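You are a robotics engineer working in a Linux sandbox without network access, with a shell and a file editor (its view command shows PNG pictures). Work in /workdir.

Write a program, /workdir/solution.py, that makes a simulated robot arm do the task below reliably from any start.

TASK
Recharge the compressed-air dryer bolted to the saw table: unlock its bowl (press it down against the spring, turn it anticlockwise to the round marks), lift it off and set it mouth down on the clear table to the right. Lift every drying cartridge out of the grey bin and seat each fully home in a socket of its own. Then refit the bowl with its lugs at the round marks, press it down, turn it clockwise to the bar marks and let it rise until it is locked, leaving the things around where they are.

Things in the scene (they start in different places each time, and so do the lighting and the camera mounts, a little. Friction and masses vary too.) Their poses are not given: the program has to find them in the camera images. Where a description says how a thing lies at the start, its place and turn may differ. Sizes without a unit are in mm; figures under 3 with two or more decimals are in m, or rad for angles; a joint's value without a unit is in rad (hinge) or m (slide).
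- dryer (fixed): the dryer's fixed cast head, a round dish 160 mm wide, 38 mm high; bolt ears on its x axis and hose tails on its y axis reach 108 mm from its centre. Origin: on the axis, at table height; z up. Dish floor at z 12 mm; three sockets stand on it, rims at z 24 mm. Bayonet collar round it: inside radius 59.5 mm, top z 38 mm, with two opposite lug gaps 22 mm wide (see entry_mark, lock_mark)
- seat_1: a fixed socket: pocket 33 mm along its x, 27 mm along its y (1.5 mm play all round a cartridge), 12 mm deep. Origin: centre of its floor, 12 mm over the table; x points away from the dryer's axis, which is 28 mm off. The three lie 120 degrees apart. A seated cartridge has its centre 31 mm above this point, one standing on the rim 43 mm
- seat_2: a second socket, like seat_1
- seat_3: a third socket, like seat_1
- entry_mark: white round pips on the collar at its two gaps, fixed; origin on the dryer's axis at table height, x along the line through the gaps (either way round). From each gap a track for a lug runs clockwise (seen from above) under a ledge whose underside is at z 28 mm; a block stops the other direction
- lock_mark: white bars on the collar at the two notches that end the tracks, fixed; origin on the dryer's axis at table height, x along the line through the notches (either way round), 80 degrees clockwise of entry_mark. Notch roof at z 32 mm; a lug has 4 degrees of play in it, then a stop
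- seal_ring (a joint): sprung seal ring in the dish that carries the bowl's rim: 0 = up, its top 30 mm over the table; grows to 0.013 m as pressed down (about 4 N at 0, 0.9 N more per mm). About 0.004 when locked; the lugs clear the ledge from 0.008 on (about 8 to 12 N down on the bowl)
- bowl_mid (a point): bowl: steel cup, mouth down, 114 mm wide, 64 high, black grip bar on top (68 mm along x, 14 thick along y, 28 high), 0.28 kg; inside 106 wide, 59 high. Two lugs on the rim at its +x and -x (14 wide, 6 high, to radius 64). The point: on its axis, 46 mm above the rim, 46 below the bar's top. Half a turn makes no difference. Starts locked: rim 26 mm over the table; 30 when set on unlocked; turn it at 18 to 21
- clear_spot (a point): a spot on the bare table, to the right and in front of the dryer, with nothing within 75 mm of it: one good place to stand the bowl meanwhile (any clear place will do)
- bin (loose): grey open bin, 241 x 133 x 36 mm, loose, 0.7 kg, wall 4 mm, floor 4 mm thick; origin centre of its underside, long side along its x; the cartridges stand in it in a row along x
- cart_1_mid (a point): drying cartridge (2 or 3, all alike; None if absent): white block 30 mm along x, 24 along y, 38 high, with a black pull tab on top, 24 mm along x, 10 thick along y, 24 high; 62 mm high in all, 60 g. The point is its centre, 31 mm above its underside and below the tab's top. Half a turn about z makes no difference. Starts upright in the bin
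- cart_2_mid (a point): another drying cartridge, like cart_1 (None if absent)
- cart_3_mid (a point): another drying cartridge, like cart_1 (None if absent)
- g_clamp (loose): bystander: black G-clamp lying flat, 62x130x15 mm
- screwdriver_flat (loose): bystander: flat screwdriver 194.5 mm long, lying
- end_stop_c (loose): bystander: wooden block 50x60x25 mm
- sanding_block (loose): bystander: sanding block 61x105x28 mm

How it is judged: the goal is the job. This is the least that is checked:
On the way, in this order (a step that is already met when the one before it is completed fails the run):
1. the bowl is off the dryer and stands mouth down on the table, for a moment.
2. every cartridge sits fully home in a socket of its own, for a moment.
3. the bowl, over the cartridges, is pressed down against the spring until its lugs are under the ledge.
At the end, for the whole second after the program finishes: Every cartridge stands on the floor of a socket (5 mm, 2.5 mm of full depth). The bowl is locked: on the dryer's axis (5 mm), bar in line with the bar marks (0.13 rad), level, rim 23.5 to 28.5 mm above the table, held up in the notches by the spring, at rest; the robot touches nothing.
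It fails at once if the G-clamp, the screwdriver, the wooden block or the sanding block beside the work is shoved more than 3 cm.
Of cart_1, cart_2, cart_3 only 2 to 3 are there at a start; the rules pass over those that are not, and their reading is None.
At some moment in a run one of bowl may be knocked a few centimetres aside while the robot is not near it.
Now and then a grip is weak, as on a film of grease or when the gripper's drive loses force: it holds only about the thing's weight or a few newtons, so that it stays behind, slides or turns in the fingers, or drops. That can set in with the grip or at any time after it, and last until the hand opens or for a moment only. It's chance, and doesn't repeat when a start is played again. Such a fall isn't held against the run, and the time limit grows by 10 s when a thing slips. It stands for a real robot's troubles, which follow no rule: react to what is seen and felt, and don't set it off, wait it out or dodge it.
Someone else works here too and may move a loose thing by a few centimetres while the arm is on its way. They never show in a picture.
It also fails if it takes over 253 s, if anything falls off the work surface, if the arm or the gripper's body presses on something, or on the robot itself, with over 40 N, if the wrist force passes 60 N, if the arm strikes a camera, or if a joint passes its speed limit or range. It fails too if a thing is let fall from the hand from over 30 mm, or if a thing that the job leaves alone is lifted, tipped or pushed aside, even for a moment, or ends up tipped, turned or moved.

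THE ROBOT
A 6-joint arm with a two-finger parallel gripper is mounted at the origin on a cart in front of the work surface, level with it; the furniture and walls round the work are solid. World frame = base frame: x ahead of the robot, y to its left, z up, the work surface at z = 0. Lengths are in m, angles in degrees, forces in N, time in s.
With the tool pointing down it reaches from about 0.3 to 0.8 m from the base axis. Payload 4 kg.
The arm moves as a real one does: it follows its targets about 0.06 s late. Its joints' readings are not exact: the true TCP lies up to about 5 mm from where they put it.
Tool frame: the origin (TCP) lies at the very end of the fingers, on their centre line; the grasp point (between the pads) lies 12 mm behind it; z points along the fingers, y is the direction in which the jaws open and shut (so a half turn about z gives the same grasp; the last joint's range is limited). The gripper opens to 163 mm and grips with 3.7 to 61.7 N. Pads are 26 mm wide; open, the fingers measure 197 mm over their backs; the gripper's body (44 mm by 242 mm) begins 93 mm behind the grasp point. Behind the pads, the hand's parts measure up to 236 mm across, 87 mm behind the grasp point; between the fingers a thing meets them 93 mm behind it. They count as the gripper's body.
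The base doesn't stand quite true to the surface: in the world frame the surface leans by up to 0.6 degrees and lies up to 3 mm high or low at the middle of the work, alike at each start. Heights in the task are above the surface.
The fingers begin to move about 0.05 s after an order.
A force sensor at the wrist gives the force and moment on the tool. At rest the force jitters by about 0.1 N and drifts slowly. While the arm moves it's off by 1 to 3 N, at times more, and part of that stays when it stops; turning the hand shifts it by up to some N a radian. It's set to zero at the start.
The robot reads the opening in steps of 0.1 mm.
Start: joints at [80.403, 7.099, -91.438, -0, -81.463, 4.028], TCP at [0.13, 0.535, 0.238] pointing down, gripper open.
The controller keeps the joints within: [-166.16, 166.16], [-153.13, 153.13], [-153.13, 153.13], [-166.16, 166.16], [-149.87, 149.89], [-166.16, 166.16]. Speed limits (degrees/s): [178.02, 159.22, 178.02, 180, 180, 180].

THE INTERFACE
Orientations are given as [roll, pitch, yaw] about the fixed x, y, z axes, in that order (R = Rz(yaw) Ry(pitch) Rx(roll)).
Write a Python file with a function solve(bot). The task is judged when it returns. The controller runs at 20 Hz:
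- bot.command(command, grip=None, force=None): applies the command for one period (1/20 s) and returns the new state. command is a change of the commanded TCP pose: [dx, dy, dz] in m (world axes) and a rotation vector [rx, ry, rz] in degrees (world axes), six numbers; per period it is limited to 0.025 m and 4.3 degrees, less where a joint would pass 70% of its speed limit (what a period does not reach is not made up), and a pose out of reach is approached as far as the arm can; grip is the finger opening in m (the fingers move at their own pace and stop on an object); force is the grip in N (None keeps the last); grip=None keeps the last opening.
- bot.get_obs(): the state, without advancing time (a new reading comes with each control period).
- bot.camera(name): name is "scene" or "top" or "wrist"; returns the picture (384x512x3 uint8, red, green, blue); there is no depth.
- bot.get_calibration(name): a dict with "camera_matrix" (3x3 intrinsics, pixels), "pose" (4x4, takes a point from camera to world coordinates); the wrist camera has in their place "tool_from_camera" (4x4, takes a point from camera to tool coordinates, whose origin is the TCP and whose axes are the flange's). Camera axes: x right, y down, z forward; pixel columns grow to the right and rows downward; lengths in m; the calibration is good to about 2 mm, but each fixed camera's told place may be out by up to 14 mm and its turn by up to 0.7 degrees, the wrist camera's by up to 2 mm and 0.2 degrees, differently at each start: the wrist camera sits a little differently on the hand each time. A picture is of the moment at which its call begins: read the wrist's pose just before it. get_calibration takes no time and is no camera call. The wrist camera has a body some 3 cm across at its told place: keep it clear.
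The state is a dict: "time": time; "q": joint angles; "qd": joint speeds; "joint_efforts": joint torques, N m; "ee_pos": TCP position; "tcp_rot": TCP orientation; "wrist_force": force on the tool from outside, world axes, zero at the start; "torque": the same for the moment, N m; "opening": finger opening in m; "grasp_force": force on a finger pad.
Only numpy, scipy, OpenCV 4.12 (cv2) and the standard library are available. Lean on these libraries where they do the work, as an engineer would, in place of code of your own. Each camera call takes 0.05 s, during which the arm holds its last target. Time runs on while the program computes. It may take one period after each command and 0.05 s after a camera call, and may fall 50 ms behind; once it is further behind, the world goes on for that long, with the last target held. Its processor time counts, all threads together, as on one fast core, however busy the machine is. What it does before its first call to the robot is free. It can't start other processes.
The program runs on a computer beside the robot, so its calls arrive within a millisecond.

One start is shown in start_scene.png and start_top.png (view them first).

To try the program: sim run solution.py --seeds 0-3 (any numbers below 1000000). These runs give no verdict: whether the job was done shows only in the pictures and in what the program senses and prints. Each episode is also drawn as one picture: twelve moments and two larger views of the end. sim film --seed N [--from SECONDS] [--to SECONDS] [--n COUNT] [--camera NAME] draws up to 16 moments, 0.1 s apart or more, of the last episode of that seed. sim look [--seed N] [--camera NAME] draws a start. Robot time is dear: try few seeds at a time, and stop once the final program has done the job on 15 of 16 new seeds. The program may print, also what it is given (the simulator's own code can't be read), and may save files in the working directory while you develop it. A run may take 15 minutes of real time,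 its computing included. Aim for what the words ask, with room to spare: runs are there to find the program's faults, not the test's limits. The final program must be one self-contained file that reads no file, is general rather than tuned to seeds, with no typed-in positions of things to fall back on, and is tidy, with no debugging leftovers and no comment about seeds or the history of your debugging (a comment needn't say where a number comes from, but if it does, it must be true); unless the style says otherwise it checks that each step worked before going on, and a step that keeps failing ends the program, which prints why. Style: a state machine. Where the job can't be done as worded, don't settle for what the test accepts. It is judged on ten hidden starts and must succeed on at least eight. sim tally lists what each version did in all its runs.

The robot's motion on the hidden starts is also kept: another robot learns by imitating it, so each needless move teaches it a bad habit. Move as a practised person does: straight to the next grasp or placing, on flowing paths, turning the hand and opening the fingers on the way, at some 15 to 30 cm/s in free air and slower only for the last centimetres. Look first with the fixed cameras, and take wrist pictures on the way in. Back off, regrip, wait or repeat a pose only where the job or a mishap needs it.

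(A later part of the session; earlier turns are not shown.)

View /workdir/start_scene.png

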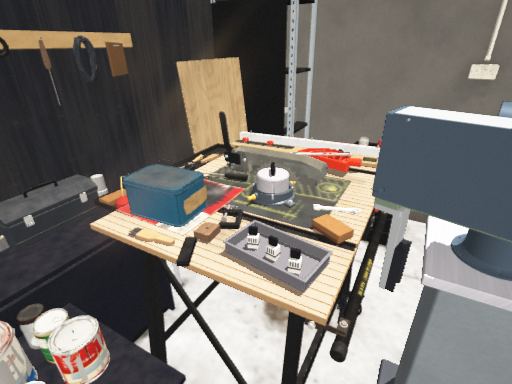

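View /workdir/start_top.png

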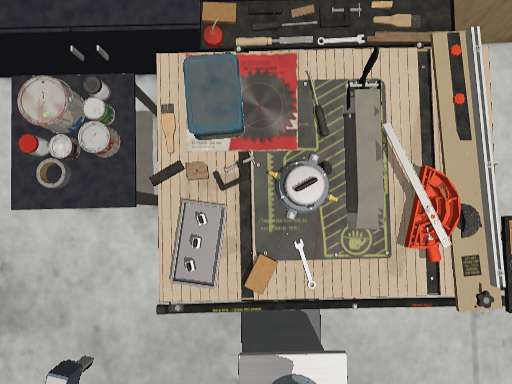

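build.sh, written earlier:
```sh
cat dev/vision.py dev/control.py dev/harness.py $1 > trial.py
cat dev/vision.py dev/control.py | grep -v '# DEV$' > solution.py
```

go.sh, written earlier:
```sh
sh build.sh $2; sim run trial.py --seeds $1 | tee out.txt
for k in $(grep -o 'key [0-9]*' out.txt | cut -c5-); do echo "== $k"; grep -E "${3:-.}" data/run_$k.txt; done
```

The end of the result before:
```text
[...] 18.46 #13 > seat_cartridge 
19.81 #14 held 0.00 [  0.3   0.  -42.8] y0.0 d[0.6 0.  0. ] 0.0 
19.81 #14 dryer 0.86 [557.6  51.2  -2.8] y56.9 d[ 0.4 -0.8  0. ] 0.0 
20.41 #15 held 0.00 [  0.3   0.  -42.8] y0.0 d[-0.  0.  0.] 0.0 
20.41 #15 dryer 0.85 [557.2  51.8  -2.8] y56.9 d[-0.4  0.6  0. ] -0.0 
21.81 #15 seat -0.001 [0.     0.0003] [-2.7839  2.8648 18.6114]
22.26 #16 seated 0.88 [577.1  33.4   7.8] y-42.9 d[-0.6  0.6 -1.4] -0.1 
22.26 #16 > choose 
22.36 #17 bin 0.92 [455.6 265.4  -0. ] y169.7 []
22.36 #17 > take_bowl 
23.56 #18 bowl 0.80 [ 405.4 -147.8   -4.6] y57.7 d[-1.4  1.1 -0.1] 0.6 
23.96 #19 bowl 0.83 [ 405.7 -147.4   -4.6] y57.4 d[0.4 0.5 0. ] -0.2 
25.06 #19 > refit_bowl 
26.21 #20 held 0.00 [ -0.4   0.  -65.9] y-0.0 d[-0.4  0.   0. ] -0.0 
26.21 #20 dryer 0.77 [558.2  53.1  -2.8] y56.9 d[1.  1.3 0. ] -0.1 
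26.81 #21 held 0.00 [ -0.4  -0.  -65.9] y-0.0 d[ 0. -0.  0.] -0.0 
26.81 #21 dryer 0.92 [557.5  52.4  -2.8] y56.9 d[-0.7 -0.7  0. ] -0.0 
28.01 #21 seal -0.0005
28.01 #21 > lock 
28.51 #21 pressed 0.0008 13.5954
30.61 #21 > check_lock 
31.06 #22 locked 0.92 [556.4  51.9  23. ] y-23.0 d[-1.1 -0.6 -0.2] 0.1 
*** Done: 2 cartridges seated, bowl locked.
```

```bash
cd /workdir && cat dev/vision.py
```

```bash
cd /workdir && sed -n 1,420p dev/control.py
```

```bash
cd /workdir && sed -n '421,$p' dev/control.py
```

```bash
cd /workdir && cat build.sh go.sh dev/harness.py dev/u.py dev/kin.py sh.py tr.py pl.py; ls; sim tally
```

```text
"""Recharges a compressed-air dryer: takes its bayonet bowl off, seats the cartridges, locks it again.

The top camera gives the rough layout. On the way in, the wrist camera fits the things' outlines
to its pictures, and the wrist force finds the heights. Job is the state machine. Lengths are in
metres and angles in degrees, unless a function says otherwise.
"""
import itertools
import operator
from collections import Counter, deque, namedtuple

import cv2
import numpy as np
from scipy.spatial.transform import Rotation

MM = 0.001

# ---------------------------------------------------------------- geometry


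def frame(xyz=(0, 0, 0), yaw=0.0, tilt=(0, 0)):
    """Pose matrix: a turn about z, then a tilt (horizontal rotation vector), in degrees."""
    pose = np.eye(4)
    turn = Rotation.from_rotvec([[tilt[0], tilt[1], 0], [0, 0, yaw]], degrees=True).as_matrix()
    pose[:3, :3] = turn[0] @ turn[1]
    pose[:3, 3] = xyz
    return pose


def apply(pose, points):
    return np.asarray(points) @ pose[:3, :3].T + pose[:3, 3]


def moved_to(pose, xyz):
    pose = pose.copy()
    pose[:3, 3] = xyz
    return pose


def tilt_of(pose):
    """Horizontal rotation vector (degrees) that takes the vertical to the pose's z axis."""
    x, y, z = pose[:3, 2]
    lean = np.hypot(x, y)
    return np.array([-y, x]) * np.degrees(np.arctan2(lean, z)) / max(lean, 1e-9)


def lean_of(pose):
    return length(tilt_of(pose))


def yaw_of(pose):
    level = frame(tilt=-tilt_of(pose)) @ pose
    return np.degrees(np.arctan2(level[1, 0], level[0, 0]))


def nearest_turn(angle, to, period=180.0):
    """The angle, changed by whole periods to lie nearest to another."""
    return to + (angle - to + period / 2) % period - period / 2


def heading(angle):
    return np.array([np.cos(np.radians(angle)), np.sin(np.radians(angle)), 0.0])


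def length(vector):
    return float(np.linalg.norm(vector))


def gap(a, b):
    """Horizontal distance between two points."""
    return length(a[:2] - b[:2])


# ---------------------------------------------------------------- shapes
# A shape is a list of convex parts. A part's shade says whether it is lighter (+1) or
# darker (-1) than what lies round it in a picture, or may be either (0).

Part = namedtuple("Part", "points shade solid", defaults=[True])


def block(size, centre, rounding=0.0):
    """Corner points of a box with rounded edges; arguments in mm."""
    signs = np.array(list(itertools.product((-1, 1), repeat=3)))
    bulge = np.array(list(itertools.product((0, 1), repeat=3))[1:], float)
    bulge *= rounding / np.linalg.norm(bulge, axis=1, keepdims=True)
    corner = np.array(size) / 2 - rounding + (bulge if rounding else np.zeros((1, 3)))
    return ((signs[:, None] * corner).reshape(-1, 3) + centre) * MM


def lathe(profile, centre=(0, 0, 0), sides=40):
    """Points of a body of revolution from (radius, height) pairs; arguments in mm."""
    rim = np.array([heading(a) for a in np.linspace(0, 360, sides, endpoint=False)])
    return np.vstack([rim * r + (0, 0, z) + centre for r, z in profile]) * MM


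def turned(shape, yaw):
    return [part._replace(points=apply(frame(yaw=yaw), part.points)) for part in shape]


# Origins: the bowl's and the cartridge's at the centre of the underside; the marks' and the
# sockets' on the dryer's axis at table height, x towards a round mark and a socket.
BOWL = [Part(np.vstack([block((68, 14, 31.5), (0, 0, 76.25), 5.8), block((42, 15.6, 16), (0, 0, 79))]), -1),
        Part(lathe([(57, 0), (57, 52), (55.4, 58), (51, 62.4), (45, 64)]), 0)]
CARTRIDGE = [Part(block((24, 10, 25), (0, 0, 49.5), 3.5), -1),
             Part(block((29.3, 23.6, 38), (0, 0, 19), 3), 1)]
BIN = [Part(block((243, 135, 36), (0, 0, 18)), 1)]
LOCK_TURN = 80.0
MARKS = [part for side in (-1, 1) for part in
         [Part(lathe([(3, 38.5)], (side * 68.6, 0, 0), 12), 1)]
         + turned([Part(block((8, 3.8, 0.6), (side * 68.5, 0, 38.3)), 1)], -LOCK_TURN)]
SOCKET = [Part(lathe([(4, 12)], (28, 0, 0), 16), -1),
          Part(block((38.4, 32.4, 12), (28, 0, 18)), 1, False)]
SOCKETS = [part for k in range(3) for part in turned(SOCKET, 120 * k)]


def pads(opening):
    """The fingers' black pads in the hand's frame (origin TCP, z up the fingers)."""
    y = opening / 2 / MM + 4.33
    return [Part(block((24.3, 8.67, 55.5), (0, side * y, 28.75)), -1) for side in (-1, 1)]


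def fingers(opening):
    y = opening / 2 / MM + 9
    return [Part(block((28, 18, 90), (0, side * y, 45)), 0) for side in (-1, 1)]


# ---------------------------------------------------------------- vision

Edges = namedtuple("Edges", "points normals shades parts")
Match = namedtuple("Match", "score pose")
NO_MATCH = Match(0.0, None)
score_of = operator.attrgetter("score")


class View:
    """A picture with its camera's pose and a mask of the pixels that something hides."""

    def __init__(self, rgb, matrix, pose):
        self.rgb, self.matrix, self.pose = rgb, matrix, pose
        self.grey = cv2.cvtColor(rgb, cv2.COLOR_RGB2GRAY).astype(np.float32)
        self.hidden = np.zeros(self.grey.shape, np.uint8)

    def local(self, points):
        return (points - self.pose[:3, 3]) @ self.pose[:3, :3]

    def project(self, points):
        pixels = self.local(points) @ self.matrix.T
        return pixels[..., :2] / np.maximum(pixels[..., 2:], 0.01)

    def back_project(self, pixel, height):
        ray = self.pose[:3, :3] @ np.linalg.solve(self.matrix, [pixel[0], pixel[1], 1.0])
        return self.pose[:3, 3] + ray * (height - self.pose[2, 3]) / ray[2]

    def scale(self, point):
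        """Pixels per metre at a point."""
        return self.matrix[0, 0] / max(self.local(point)[2], 0.05)

    def hull(self, part, pose):
        return cv2.convexHull(self.project(apply(pose, part.points)).astype(np.float32))

    def hide(self, shape, pose):
        for part in shape:
            paint(self.hidden, self.hull(part, pose))

    def shows(self, points):
        return ~masked(self.hidden, self.project(points))

    def sample(self, image, pixels):
        pixels = pixels.astype(np.float32)
        return cv2.remap(image, pixels[..., 0], pixels[..., 1], cv2.INTER_LINEAR,
                         borderMode=cv2.BORDER_REPLICATE)


def paint(mask, hull):
    corners = np.round(hull).astype(np.int32)
    cv2.fillConvexPoly(mask, corners, 1)
    cv2.polylines(mask, [corners], True, 1, 2)


def masked(mask, pixels):
    """Which pixels are set in the mask or lie outside it."""
    u, v = np.round(pixels).astype(int).T
    outside = (u < 2) | (v < 2) | (u > mask.shape[1] - 3) | (v > mask.shape[0] - 3)
    return outside | (mask[np.where(outside, 0, v), np.where(outside, 0, u)] > 0)


def outline(view, shape, pose, clip=True):
    """Points (in the shape's frame) along the visible outline of each of its parts."""
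    cover = view.hidden.copy() if clip else np.zeros_like(view.hidden)
    eye = apply(np.linalg.inv(pose), view.pose[:3, 3])
    rows = []
    for index in np.argsort([length(part.points.mean(0) - eye) for part in shape]):
        part = shape[index]
        pixels = view.project(apply(pose, part.points))
        ring = cv2.convexHull(pixels.astype(np.float32), returnPoints=False)[:, 0]
        ahead = np.roll(ring, -1)
        side = pixels[ahead] - pixels[ring]
        size = np.linalg.norm(side, axis=1) + 1e-9
        end = np.cumsum(size)
        count = int(np.clip(end[-1] / 2, 8, 60))
        along = (np.arange(count) + 0.5) * end[-1] / count
        k = np.searchsorted(end, along)
        share = (1 - (end[k] - along) / size[k])[:, None]
        seen = ~masked(cover, pixels[ring[k]] + share * side[k])
        points = part.points[ring[k]] * (1 - share) + part.points[ahead[k]] * share
        normals = side[k][:, ::-1] * (1, -1) / size[k, None]
        rows.append(np.c_[points, normals, np.tile((part.shade, index), (count, 1))][seen])
        if part.solid:
            paint(cover, pixels[ring])
    rows = np.vstack(rows)
    return Edges(rows[:, :3], rows[:, 3:5], rows[:, 5], rows[:, 6])


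def find_edges(view, edges, pose, reach):
    """For each outline point, the signed distance (pixels) to the likeliest edge; NaN if none."""
    steps = np.arange(-reach - 2, reach + 3)
    pixels = view.project(apply(pose, edges.points))
    line = view.sample(view.grey, pixels[:, None] + edges.normals[:, None] * steps[:, None])
    fall = line[:, :-2] - line[:, 2:]
    fall = np.where(edges.shades[:, None] == 0, np.abs(fall), fall * edges.shades[:, None])
    before, here, after = fall[:, :-2], fall[:, 1:-1], fall[:, 2:]
    contrast = here / (line[:, 2:-2] + 15)
    peak = (here >= before) & (here > after) & (contrast > 0.1) & (here > 7)
    offset = steps[2:-2] + 0.5 * (after - before) / np.maximum(2 * here - before - after, 1e-6)
    merit = peak * np.minimum(contrast, 0.4) / (1 + (offset / (0.7 * reach)) ** 2)
    best = np.arange(len(line)), merit.argmax(1)
    return np.where(merit[best] > 0, offset[best], np.nan)


def fit(views, shape, pose, slack, reaches=(6, 3, 2), prior=None):
    """Refine a pose until the shape's outline lies on the edges in all views.

    slack: how far the pose may be expected to be from the prior (by default the first guess),
    in mm along and degrees about the world's axes. The score is the share of the outline found.
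    """
    prior = pose if prior is None else prior
    stiffness = np.diag(np.r_[1 / (np.array(slack[:3]) * MM), 1 / np.radians(slack[3:])] ** 2)
    score = 0.0
    for reach in reaches:
        rows, misses, parts = [], [], []
        for view in views:
            edges = outline(view, shape, pose)
            if len(edges.points) < 8:
                continue
            points = apply(pose, edges.points)
            local = view.local(points)
            across = np.c_[edges.normals, -(edges.normals * local[:, :2]).sum(1) / local[:, 2]]
            pull = across @ view.pose[:3, :3].T * (view.matrix[0, 0] / local[:, 2:])
            rows.append(np.c_[pull, np.cross(points - pose[:3, 3], pull)])
            misses.append(find_edges(view, edges, pose, reach))
            parts.append(edges.parts)
        if not rows:
            return NO_MATCH
        rows, misses, parts = np.vstack(rows), np.concatenate(misses), np.concatenate(parts)
        found = ~np.isnan(misses)
        misses = np.nan_to_num(misses)
        strain = np.r_[pose[:3, 3] - prior[:3, 3],
                       Rotation.from_matrix(pose[:3, :3] @ prior[:3, :3].T).as_rotvec()]
        step = np.zeros(6)
        for spread in reach * np.array([0.6, 0.4, 0.3, 0.2]):
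            weighted = rows.T * (0.3 * found / (1 + ((misses - rows @ step) / spread) ** 2))
            step = np.linalg.solve(weighted @ rows + stiffness, weighted @ misses - stiffness @ strain)
        pose = moved_to(pose, pose[:3, 3] + step[:3])
        pose[:3, :3] = Rotation.from_rotvec(step[3:]).as_matrix() @ pose[:3, :3]
        score = float(np.mean(found & (np.abs(misses - rows @ step) < 1.0)))
    return Match(score, pose)


def slide(view, shape, poses, radius, shrink=2, peaks=1):
    """Slide the outline of each pose up to radius (m) over the picture; best matches first."""
    anchor = apply(poses[0], shape[0].points.mean(0))
    span = int(radius * view.scale(anchor) / shrink) + 1
    templates = [outline(view, shape, pose, clip=False) for pose in poses]
    cells = [np.round(view.project(apply(pose, edges.points)) / shrink).astype(int)
             for pose, edges in zip(poses, templates)]
    if min(map(len, cells)) < 8:
        return [NO_MATCH]
    low = np.vstack(cells).min(0) - span
    size = np.vstack(cells).max(0) + span + 1 - low
    grid = (np.stack(np.meshgrid(*map(np.arange, size)), -1) + low) * shrink
    patch = view.sample(cv2.GaussianBlur(view.grey, (3, 3), 0.4 * shrink), grid)
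    slope = np.stack([cv2.Sobel(patch, -1, 1, 0), cv2.Sobel(patch, -1, 0, 1)]) / (4 * (patch + 15))
    slope /= np.maximum(np.hypot(*slope), 0.3)
    blind = masked(view.hidden, grid.reshape(-1, 2)).reshape(patch.shape)
    response = []
    for angle in np.arange(16) * np.pi / 8:
        along = np.maximum(-slope[0] * np.cos(angle) - slope[1] * np.sin(angle), 0).astype(np.float32)
        response.append(np.where(blind, np.float32(0.25), cv2.blur(
            cv2.dilate(along * along * along, np.ones((2, 2))), (2, 2), anchor=(0, 0))))
    response += [np.maximum(response[k], response[k + 8]) for k in range(8)]
    matches, width = [], 2 * span + 1
    for pose, edges, cell in zip(poses, templates, cells):
        bins = np.round(np.arctan2(edges.normals[:, 1], edges.normals[:, 0]) * 8 / np.pi).astype(int)
        bins = np.where(edges.shades == 0, 16 + bins % 8, (bins + 8 * (edges.shades < 0)) % 16)
        total = np.zeros((width, width), np.float32)
        for k, (u, v) in zip(bins.tolist(), (cell - low - span).tolist()):
            total += response[k][v:v + width, u:u + width]
        for _ in range(peaks):
            _, best, _, place = cv2.minMaxLoc(total)
            cv2.circle(total, place, int(0.02 * view.scale(anchor) / shrink), 0, -1)
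            there = view.back_project(view.project(anchor) + (np.array(place) - span) * shrink, anchor[2])
            matches.append(Match(best / len(bins), moved_to(pose, pose[:3, 3] + there - anchor)))
    return sorted(matches, key=score_of, reverse=True)


def dark_spots(view, part, pose, radius):
    """Places within radius of a pose where the picture has a dark patch of a black part's size."""
    anchor = apply(pose, part.points.mean(0))
    area = cv2.contourArea(view.hull(part, pose))
    centre = view.project(anchor)
    span = radius * view.scale(anchor) + 2 * np.sqrt(area)
    (u0, v0), (u1, v1) = np.clip([centre - span, centre + span], 0, view.grey.shape[::-1]).astype(int)
    if min(u1 - u0, v1 - v0) < 5:
        return []
    patch = cv2.GaussianBlur(view.grey[v0:v1, u0:u1], (3, 3), 0.6) + 255.0 * view.hidden[v0:v1, u0:u1]
    spots = []
    for level in (25, 33, 43, 55, 70, 90, 120):
        _, _, stats, centres = cv2.connectedComponentsWithStats((patch < level).astype(np.uint8))
        likely = (stats[:, 4] > 0.35 * area) & (stats[:, 4] < 2.2 * area)
        likely &= stats[:, 4] > 0.25 * stats[:, 2] * stats[:, 3]
        for pixel in centres[likely]:
            spot = view.back_project(pixel + (u0, v0), anchor[2])
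            if gap(spot, anchor) < radius and all(gap(spot, other) > 0.008 for other in spots):
                spots.append(spot)
    return [spot - anchor + pose[:3, 3] for spot in sorted(spots, key=lambda spot: gap(spot, anchor))]


def best_fit(view, shape, rough, slack, reaches=(6, 3, 2)):
    fits = [fit([view], shape, match.pose, slack, reaches) for match in rough if match.score]
    return max(fits, key=score_of, default=NO_MATCH)


def distinct(matches, apart=0.022):
    """The best of each group of cartridge matches that lie in one place."""
    kept = []
    for match in sorted(matches, key=score_of, reverse=True):
        if all(length(middle(match.pose) - middle(other.pose)) > apart for other in kept):
            kept.append(match)
    return kept


def middle(cartridge):
    return apply(cartridge, (0, 0, 0.025))


def contrast(view, shape, pose):
    """How many times lighter a cartridge's or the bowl's body looks than its black handle."""
    labels = np.zeros_like(view.hidden)
    for index in (1, 0):
        corners = np.round(view.hull(shape[index], pose) * 16).astype(np.int32)
        cv2.fillConvexPoly(labels, corners, index + 1, shift=4)
    labels[view.hidden > 0] = 0
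    handle, body = view.grey[labels == 1], view.grey[labels == 2]
    if min(len(handle), len(body)) < 5:
        return 0.0
    return float((np.percentile(body, 70) + 5) / (np.percentile(handle, 35) + 5))


# ---------------------------------------------------------------- the view from above

REACH = (0.3, 0.8)
LEVEL = (0.05, 0.05)


def blueness(view):
    """The view with its grey replaced by how far from wood-coloured it is; shadows drop out."""
    red, _, blue = cv2.split(cv2.blur(view.rgb, (2, 2), anchor=(0, 0)).astype(np.float32) + 10)
    other = View(view.rgb, view.matrix, view.pose)
    other.grey = np.clip(220 + 1300 * (blue - red) / (blue + red), 60, 200)
    return other


def survey(view, shape, height, yaws):
    """The best match of an upright shape within the arm's reach."""
    ahead = (np.mean(REACH), view.pose[1, 3], height)
    rough = slide(view, shape, [frame(ahead, yaw) for yaw in yaws], 0.33)
    rough = [match for match in rough if match.score and REACH[0] < length(match.pose[:2, 3]) < REACH[1]]
    return best_fit(view, shape, rough[:3], (20, 20, 0.1, *LEVEL, 20), (4, 2, 2))


def in_bin(bin_pose, point, margin=0.0):
    return bool((np.abs(apply(np.linalg.inv(bin_pose), point)[:2]) < np.array([0.1165, 0.0625]) - margin).all())


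def cartridges_in_bin(view, bin_pose):
    """Matches of the cartridges that stand in the bin."""
    floor = apply(bin_pose, (0, 0, 0.004))
    rough = slide(view, CARTRIDGE, [frame(floor, yaw) for yaw in range(0, 180, 15)], 0.105, 0.7, 4)
    rough = distinct([match for match in rough if match.score and in_bin(bin_pose, match.pose[:3, 3], 0.015)], 0.032)
    return [match for match in rough[:3] if match.score > 0.44 and contrast(view, CARTRIDGE, match.pose) > 1.7]


def large_patches(mask, pixels):
    _, labels, stats, _ = cv2.connectedComponentsWithStats(mask.astype(np.uint8))
    return (labels > 0) & (stats[labels, 4] > pixels)


def free_spot(view, dryer):
    """A roomy place of bare table to the right and in front of the dryer, and its room.

    The table ends where its grooved wood does. Things on it are white, orange, black or plain
    (without grooves or painted lines); colours are taken relative to the wood's.
    """
    cell = 0.003
    steps = np.arange(-140, 30) * cell
    offsets = np.stack([*np.meshgrid(steps, steps, indexing="ij"), np.zeros((len(steps),) * 2)], -1)
    rgb = view.sample(view.rgb, view.project(dryer + offsets)).astype(np.float32) + 1
    red, green, blue = cv2.split(cv2.blur(rgb, (3, 3)))
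    wood = (red > 1.05 * green) & (red < 1.19 * green) & (green > 1.06 * blue) & (green < 1.25 * blue)
    wood = large_patches(wood & (green > 0.6 * np.percentile(green, 80)), 1000)
    if not wood.any():
        return None, 0.0
    table = np.zeros(wood.shape, np.uint8)
    cv2.fillConvexPoly(table, cv2.convexHull(cv2.findNonZero(wood.astype(np.uint8))), 1)
    table = np.maximum.accumulate(table, axis=0)
    red, green, blue = cv2.split(rgb / np.percentile(rgb[wood], 70, axis=0).astype(np.float32))
    window = np.ones((9, 9))
    smooth = cv2.dilate(green, window) < 1.15 * cv2.erode(green, window)
    plain = cv2.dilate(large_patches(smooth & (green > 0.6) & (green < 0.9), 150).astype(np.uint8), window)
    white = (blue > 1.12) & (blue > 1.04 * green)
    orange = (red > 1.09 * green) & (blue < 0.85 * green)
    things = large_patches(white | orange | (green < 0.2), 45) | (plain > 0) | (table == 0)
    room = cv2.distanceTransform(np.pad(~things, 1).astype(np.uint8), cv2.DIST_L2, 5)[1:-1, 1:-1] * cell
    away = np.linalg.norm(offsets, axis=-1)
    room = np.minimum(room, away - 0.108)
    wanted = (offsets[..., 0] < -0.05) & (offsets[..., 1] < -0.05)
    wanted &= np.linalg.norm(dryer + offsets, axis=-1) > REACH[0] + 0.05
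    merit = np.minimum(room, 0.1) - 0.05 * away - 0.15 * offsets[..., 0]
    best = np.unravel_index(np.argmax(np.where(wanted, merit, -1)), room.shape)
    return dryer + offsets[best], float(room[best])


# ---------------------------------------------------------------- the view from the wrist


def believable(view, shape, match):
    return match.score > 0.55 and contrast(view, shape, match.pose) > 1.7


def upright_at_spots(view, shape, guess, radius, height_slack):
    """Matches of an upright bowl or cartridge at the dark spots round a guess, nearest first."""
    for spot in dark_spots(view, shape[0], guess, radius)[:5]:
        rough = slide(view, shape, [frame(spot, yaw) for yaw in range(0, 180, 15)], 0.006)
        if rough[0].score > 0.35:
            match = fit([view], shape, rough[0].pose, (10, 10, height_slack, *LEVEL, 15))
            if believable(view, shape, match):
                yield match


def track(view, shape, guess, radius, height_slack):
    """The upright bowl or cartridge that stands nearest to where it was expected."""
    rough = slide(view, shape, [frame(guess[:3, 3], yaw_of(guess) + turn) for turn in (0, -10, 10)], 0.012)
    best = best_fit(view, shape, rough[:1], (10, 10, height_slack, *LEVEL, 15))
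    best = best if believable(view, shape, best) else NO_MATCH
    if best.score < 0.7:
        for match in upright_at_spots(view, shape, guess, radius, height_slack):
            best = max(best, match, key=score_of)
            if best.score > 0.7:
                break
    return best


def any_shade(shape):
    """The bowl or a cartridge against any background: only its handle is sure to look dark."""
    return [shape[0], shape[1]._replace(shade=0)]


def in_fingers(view, shape, held):
    """Where a thing sits between the pads (view and poses in the hand's frame), and if it slid."""
    shape = any_shade(shape)
    firm = fit([view], shape, held, (2, 0.1, 0.3, 0.05, 0.1, 0.1), (4, 2))
    if firm.score < 0.72:
        guesses = [frame((0, 0, 0.012 - drop), 0, (0, swing)) @ frame((0, 0, -0.012)) @ held
                   for drop in (0, 0.005, 0.01, 0.015) for swing in (0, -7, 7, -15, 15)]
        rough = slide(view, shape, guesses, 0.003, 1)
        loose = best_fit(view, shape, rough[:4], (3, 0.1, 3, 0.05, 1.5, 0.1), (4, 2, 2))
        if loose.score > max(firm.score + 0.15, 0.6):
            return loose.pose, True
    return (firm.pose if firm.score > 0.4 else held), False


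def stereo_fit(views, shape, pose, point):
    """Fit all of a pose, matched in the first view, to two views; point lies well inside the shape."""
    other = slide(views[1], shape, [pose], 0.014)[0]
    if not other.score:
        return NO_MATCH
    eyes = [view.pose[:3, 3] for view in views]
    rays = [apply(pose, point) - eyes[0], apply(other.pose, point) - eyes[1]]
    along = np.linalg.lstsq(np.c_[rays[0], -rays[1]], eyes[1] - eyes[0], rcond=None)[0][0]
    pose = moved_to(pose, pose[:3, 3] + rays[0] * (along - 1))
    return fit(views, shape, pose, (10, 10, 10, 12, 12, 12), (5, 4, 3, 2, 2))


def attitudes(leans, step):
    """Poses of a cartridge about its middle that lean by these angles towards each side."""
    return [frame(yaw=yaw) @ frame(tilt=(0, lean)) @ frame(yaw=roll) @ frame((0, 0, -0.025))
            for lean in leans for roll in (0, 90) for yaw in range(0, 360 if lean else 90, step)]


FLAT = attitudes((0, 90), 15)
LEANING = attitudes((25, 50, 70, 110, 140), 20)


def fallen_cartridges(views, around, ground):
    """Matches of the cartridges round a place, however they lie; ground(point) is the height there."""
    shape, rough = any_shade(CARTRIDGE), []
    for offset in itertools.product(np.arange(-2, 3) * 0.066, repeat=2):
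        place = np.array([*(around[:2] + offset), 0.0])
        place[2] = ground(place) + 0.015
        if length(offset) < 0.16:
            rough += slide(views[0], shape, [frame(place) @ pose for pose in FLAT], 0.035)[:6]
    for spot in distinct([match for match in rough if match.score > 0.3], 0.03)[:7]:
        poses = [frame(middle(spot.pose)) @ pose for pose in FLAT + LEANING]
        fits = [stereo_fit(views, shape, match.pose, (0, 0, 0.025))
                for match in slide(views[0], shape, poses, 0.012)[:5] if match.score]
        best = max(fits, key=score_of, default=NO_MATCH)
        note("fallen", best, None, round(spot.score, 2), contrast(views[0], shape, best.pose) if best.score else 0)  # DEV
        if best.score > 0.55 and contrast(views[0], shape, best.pose) > 1.7:
            yield best


def fallen_bowl(views, around):
    """The best match of the bowl near a place, mouth down but perhaps tilted."""
    tilts = [(0, 0)] + [16 * heading(side)[:2] for side in range(0, 360, 60)]
    fits = []
    for height in (0.005, 0.035, 0.07):
        for spot in dark_spots(views[0], BOWL[0], frame((*around[:2], height)), 0.2)[:4]:
            poses = [frame(spot + (0, 0, 0.076), yaw, tilt) @ frame((0, 0, -0.076))
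                     for yaw in range(0, 180, 15) for tilt in tilts]
            fits += [stereo_fit(views, BOWL, match.pose, (0, 0, 0.076))
                     for match in slide(views[0], BOWL, poses, 0.006)[:3] if match.score > 0.35]
    return max([match for match in fits if believable(views[0], BOWL, match)], key=score_of, default=NO_MATCH)
```

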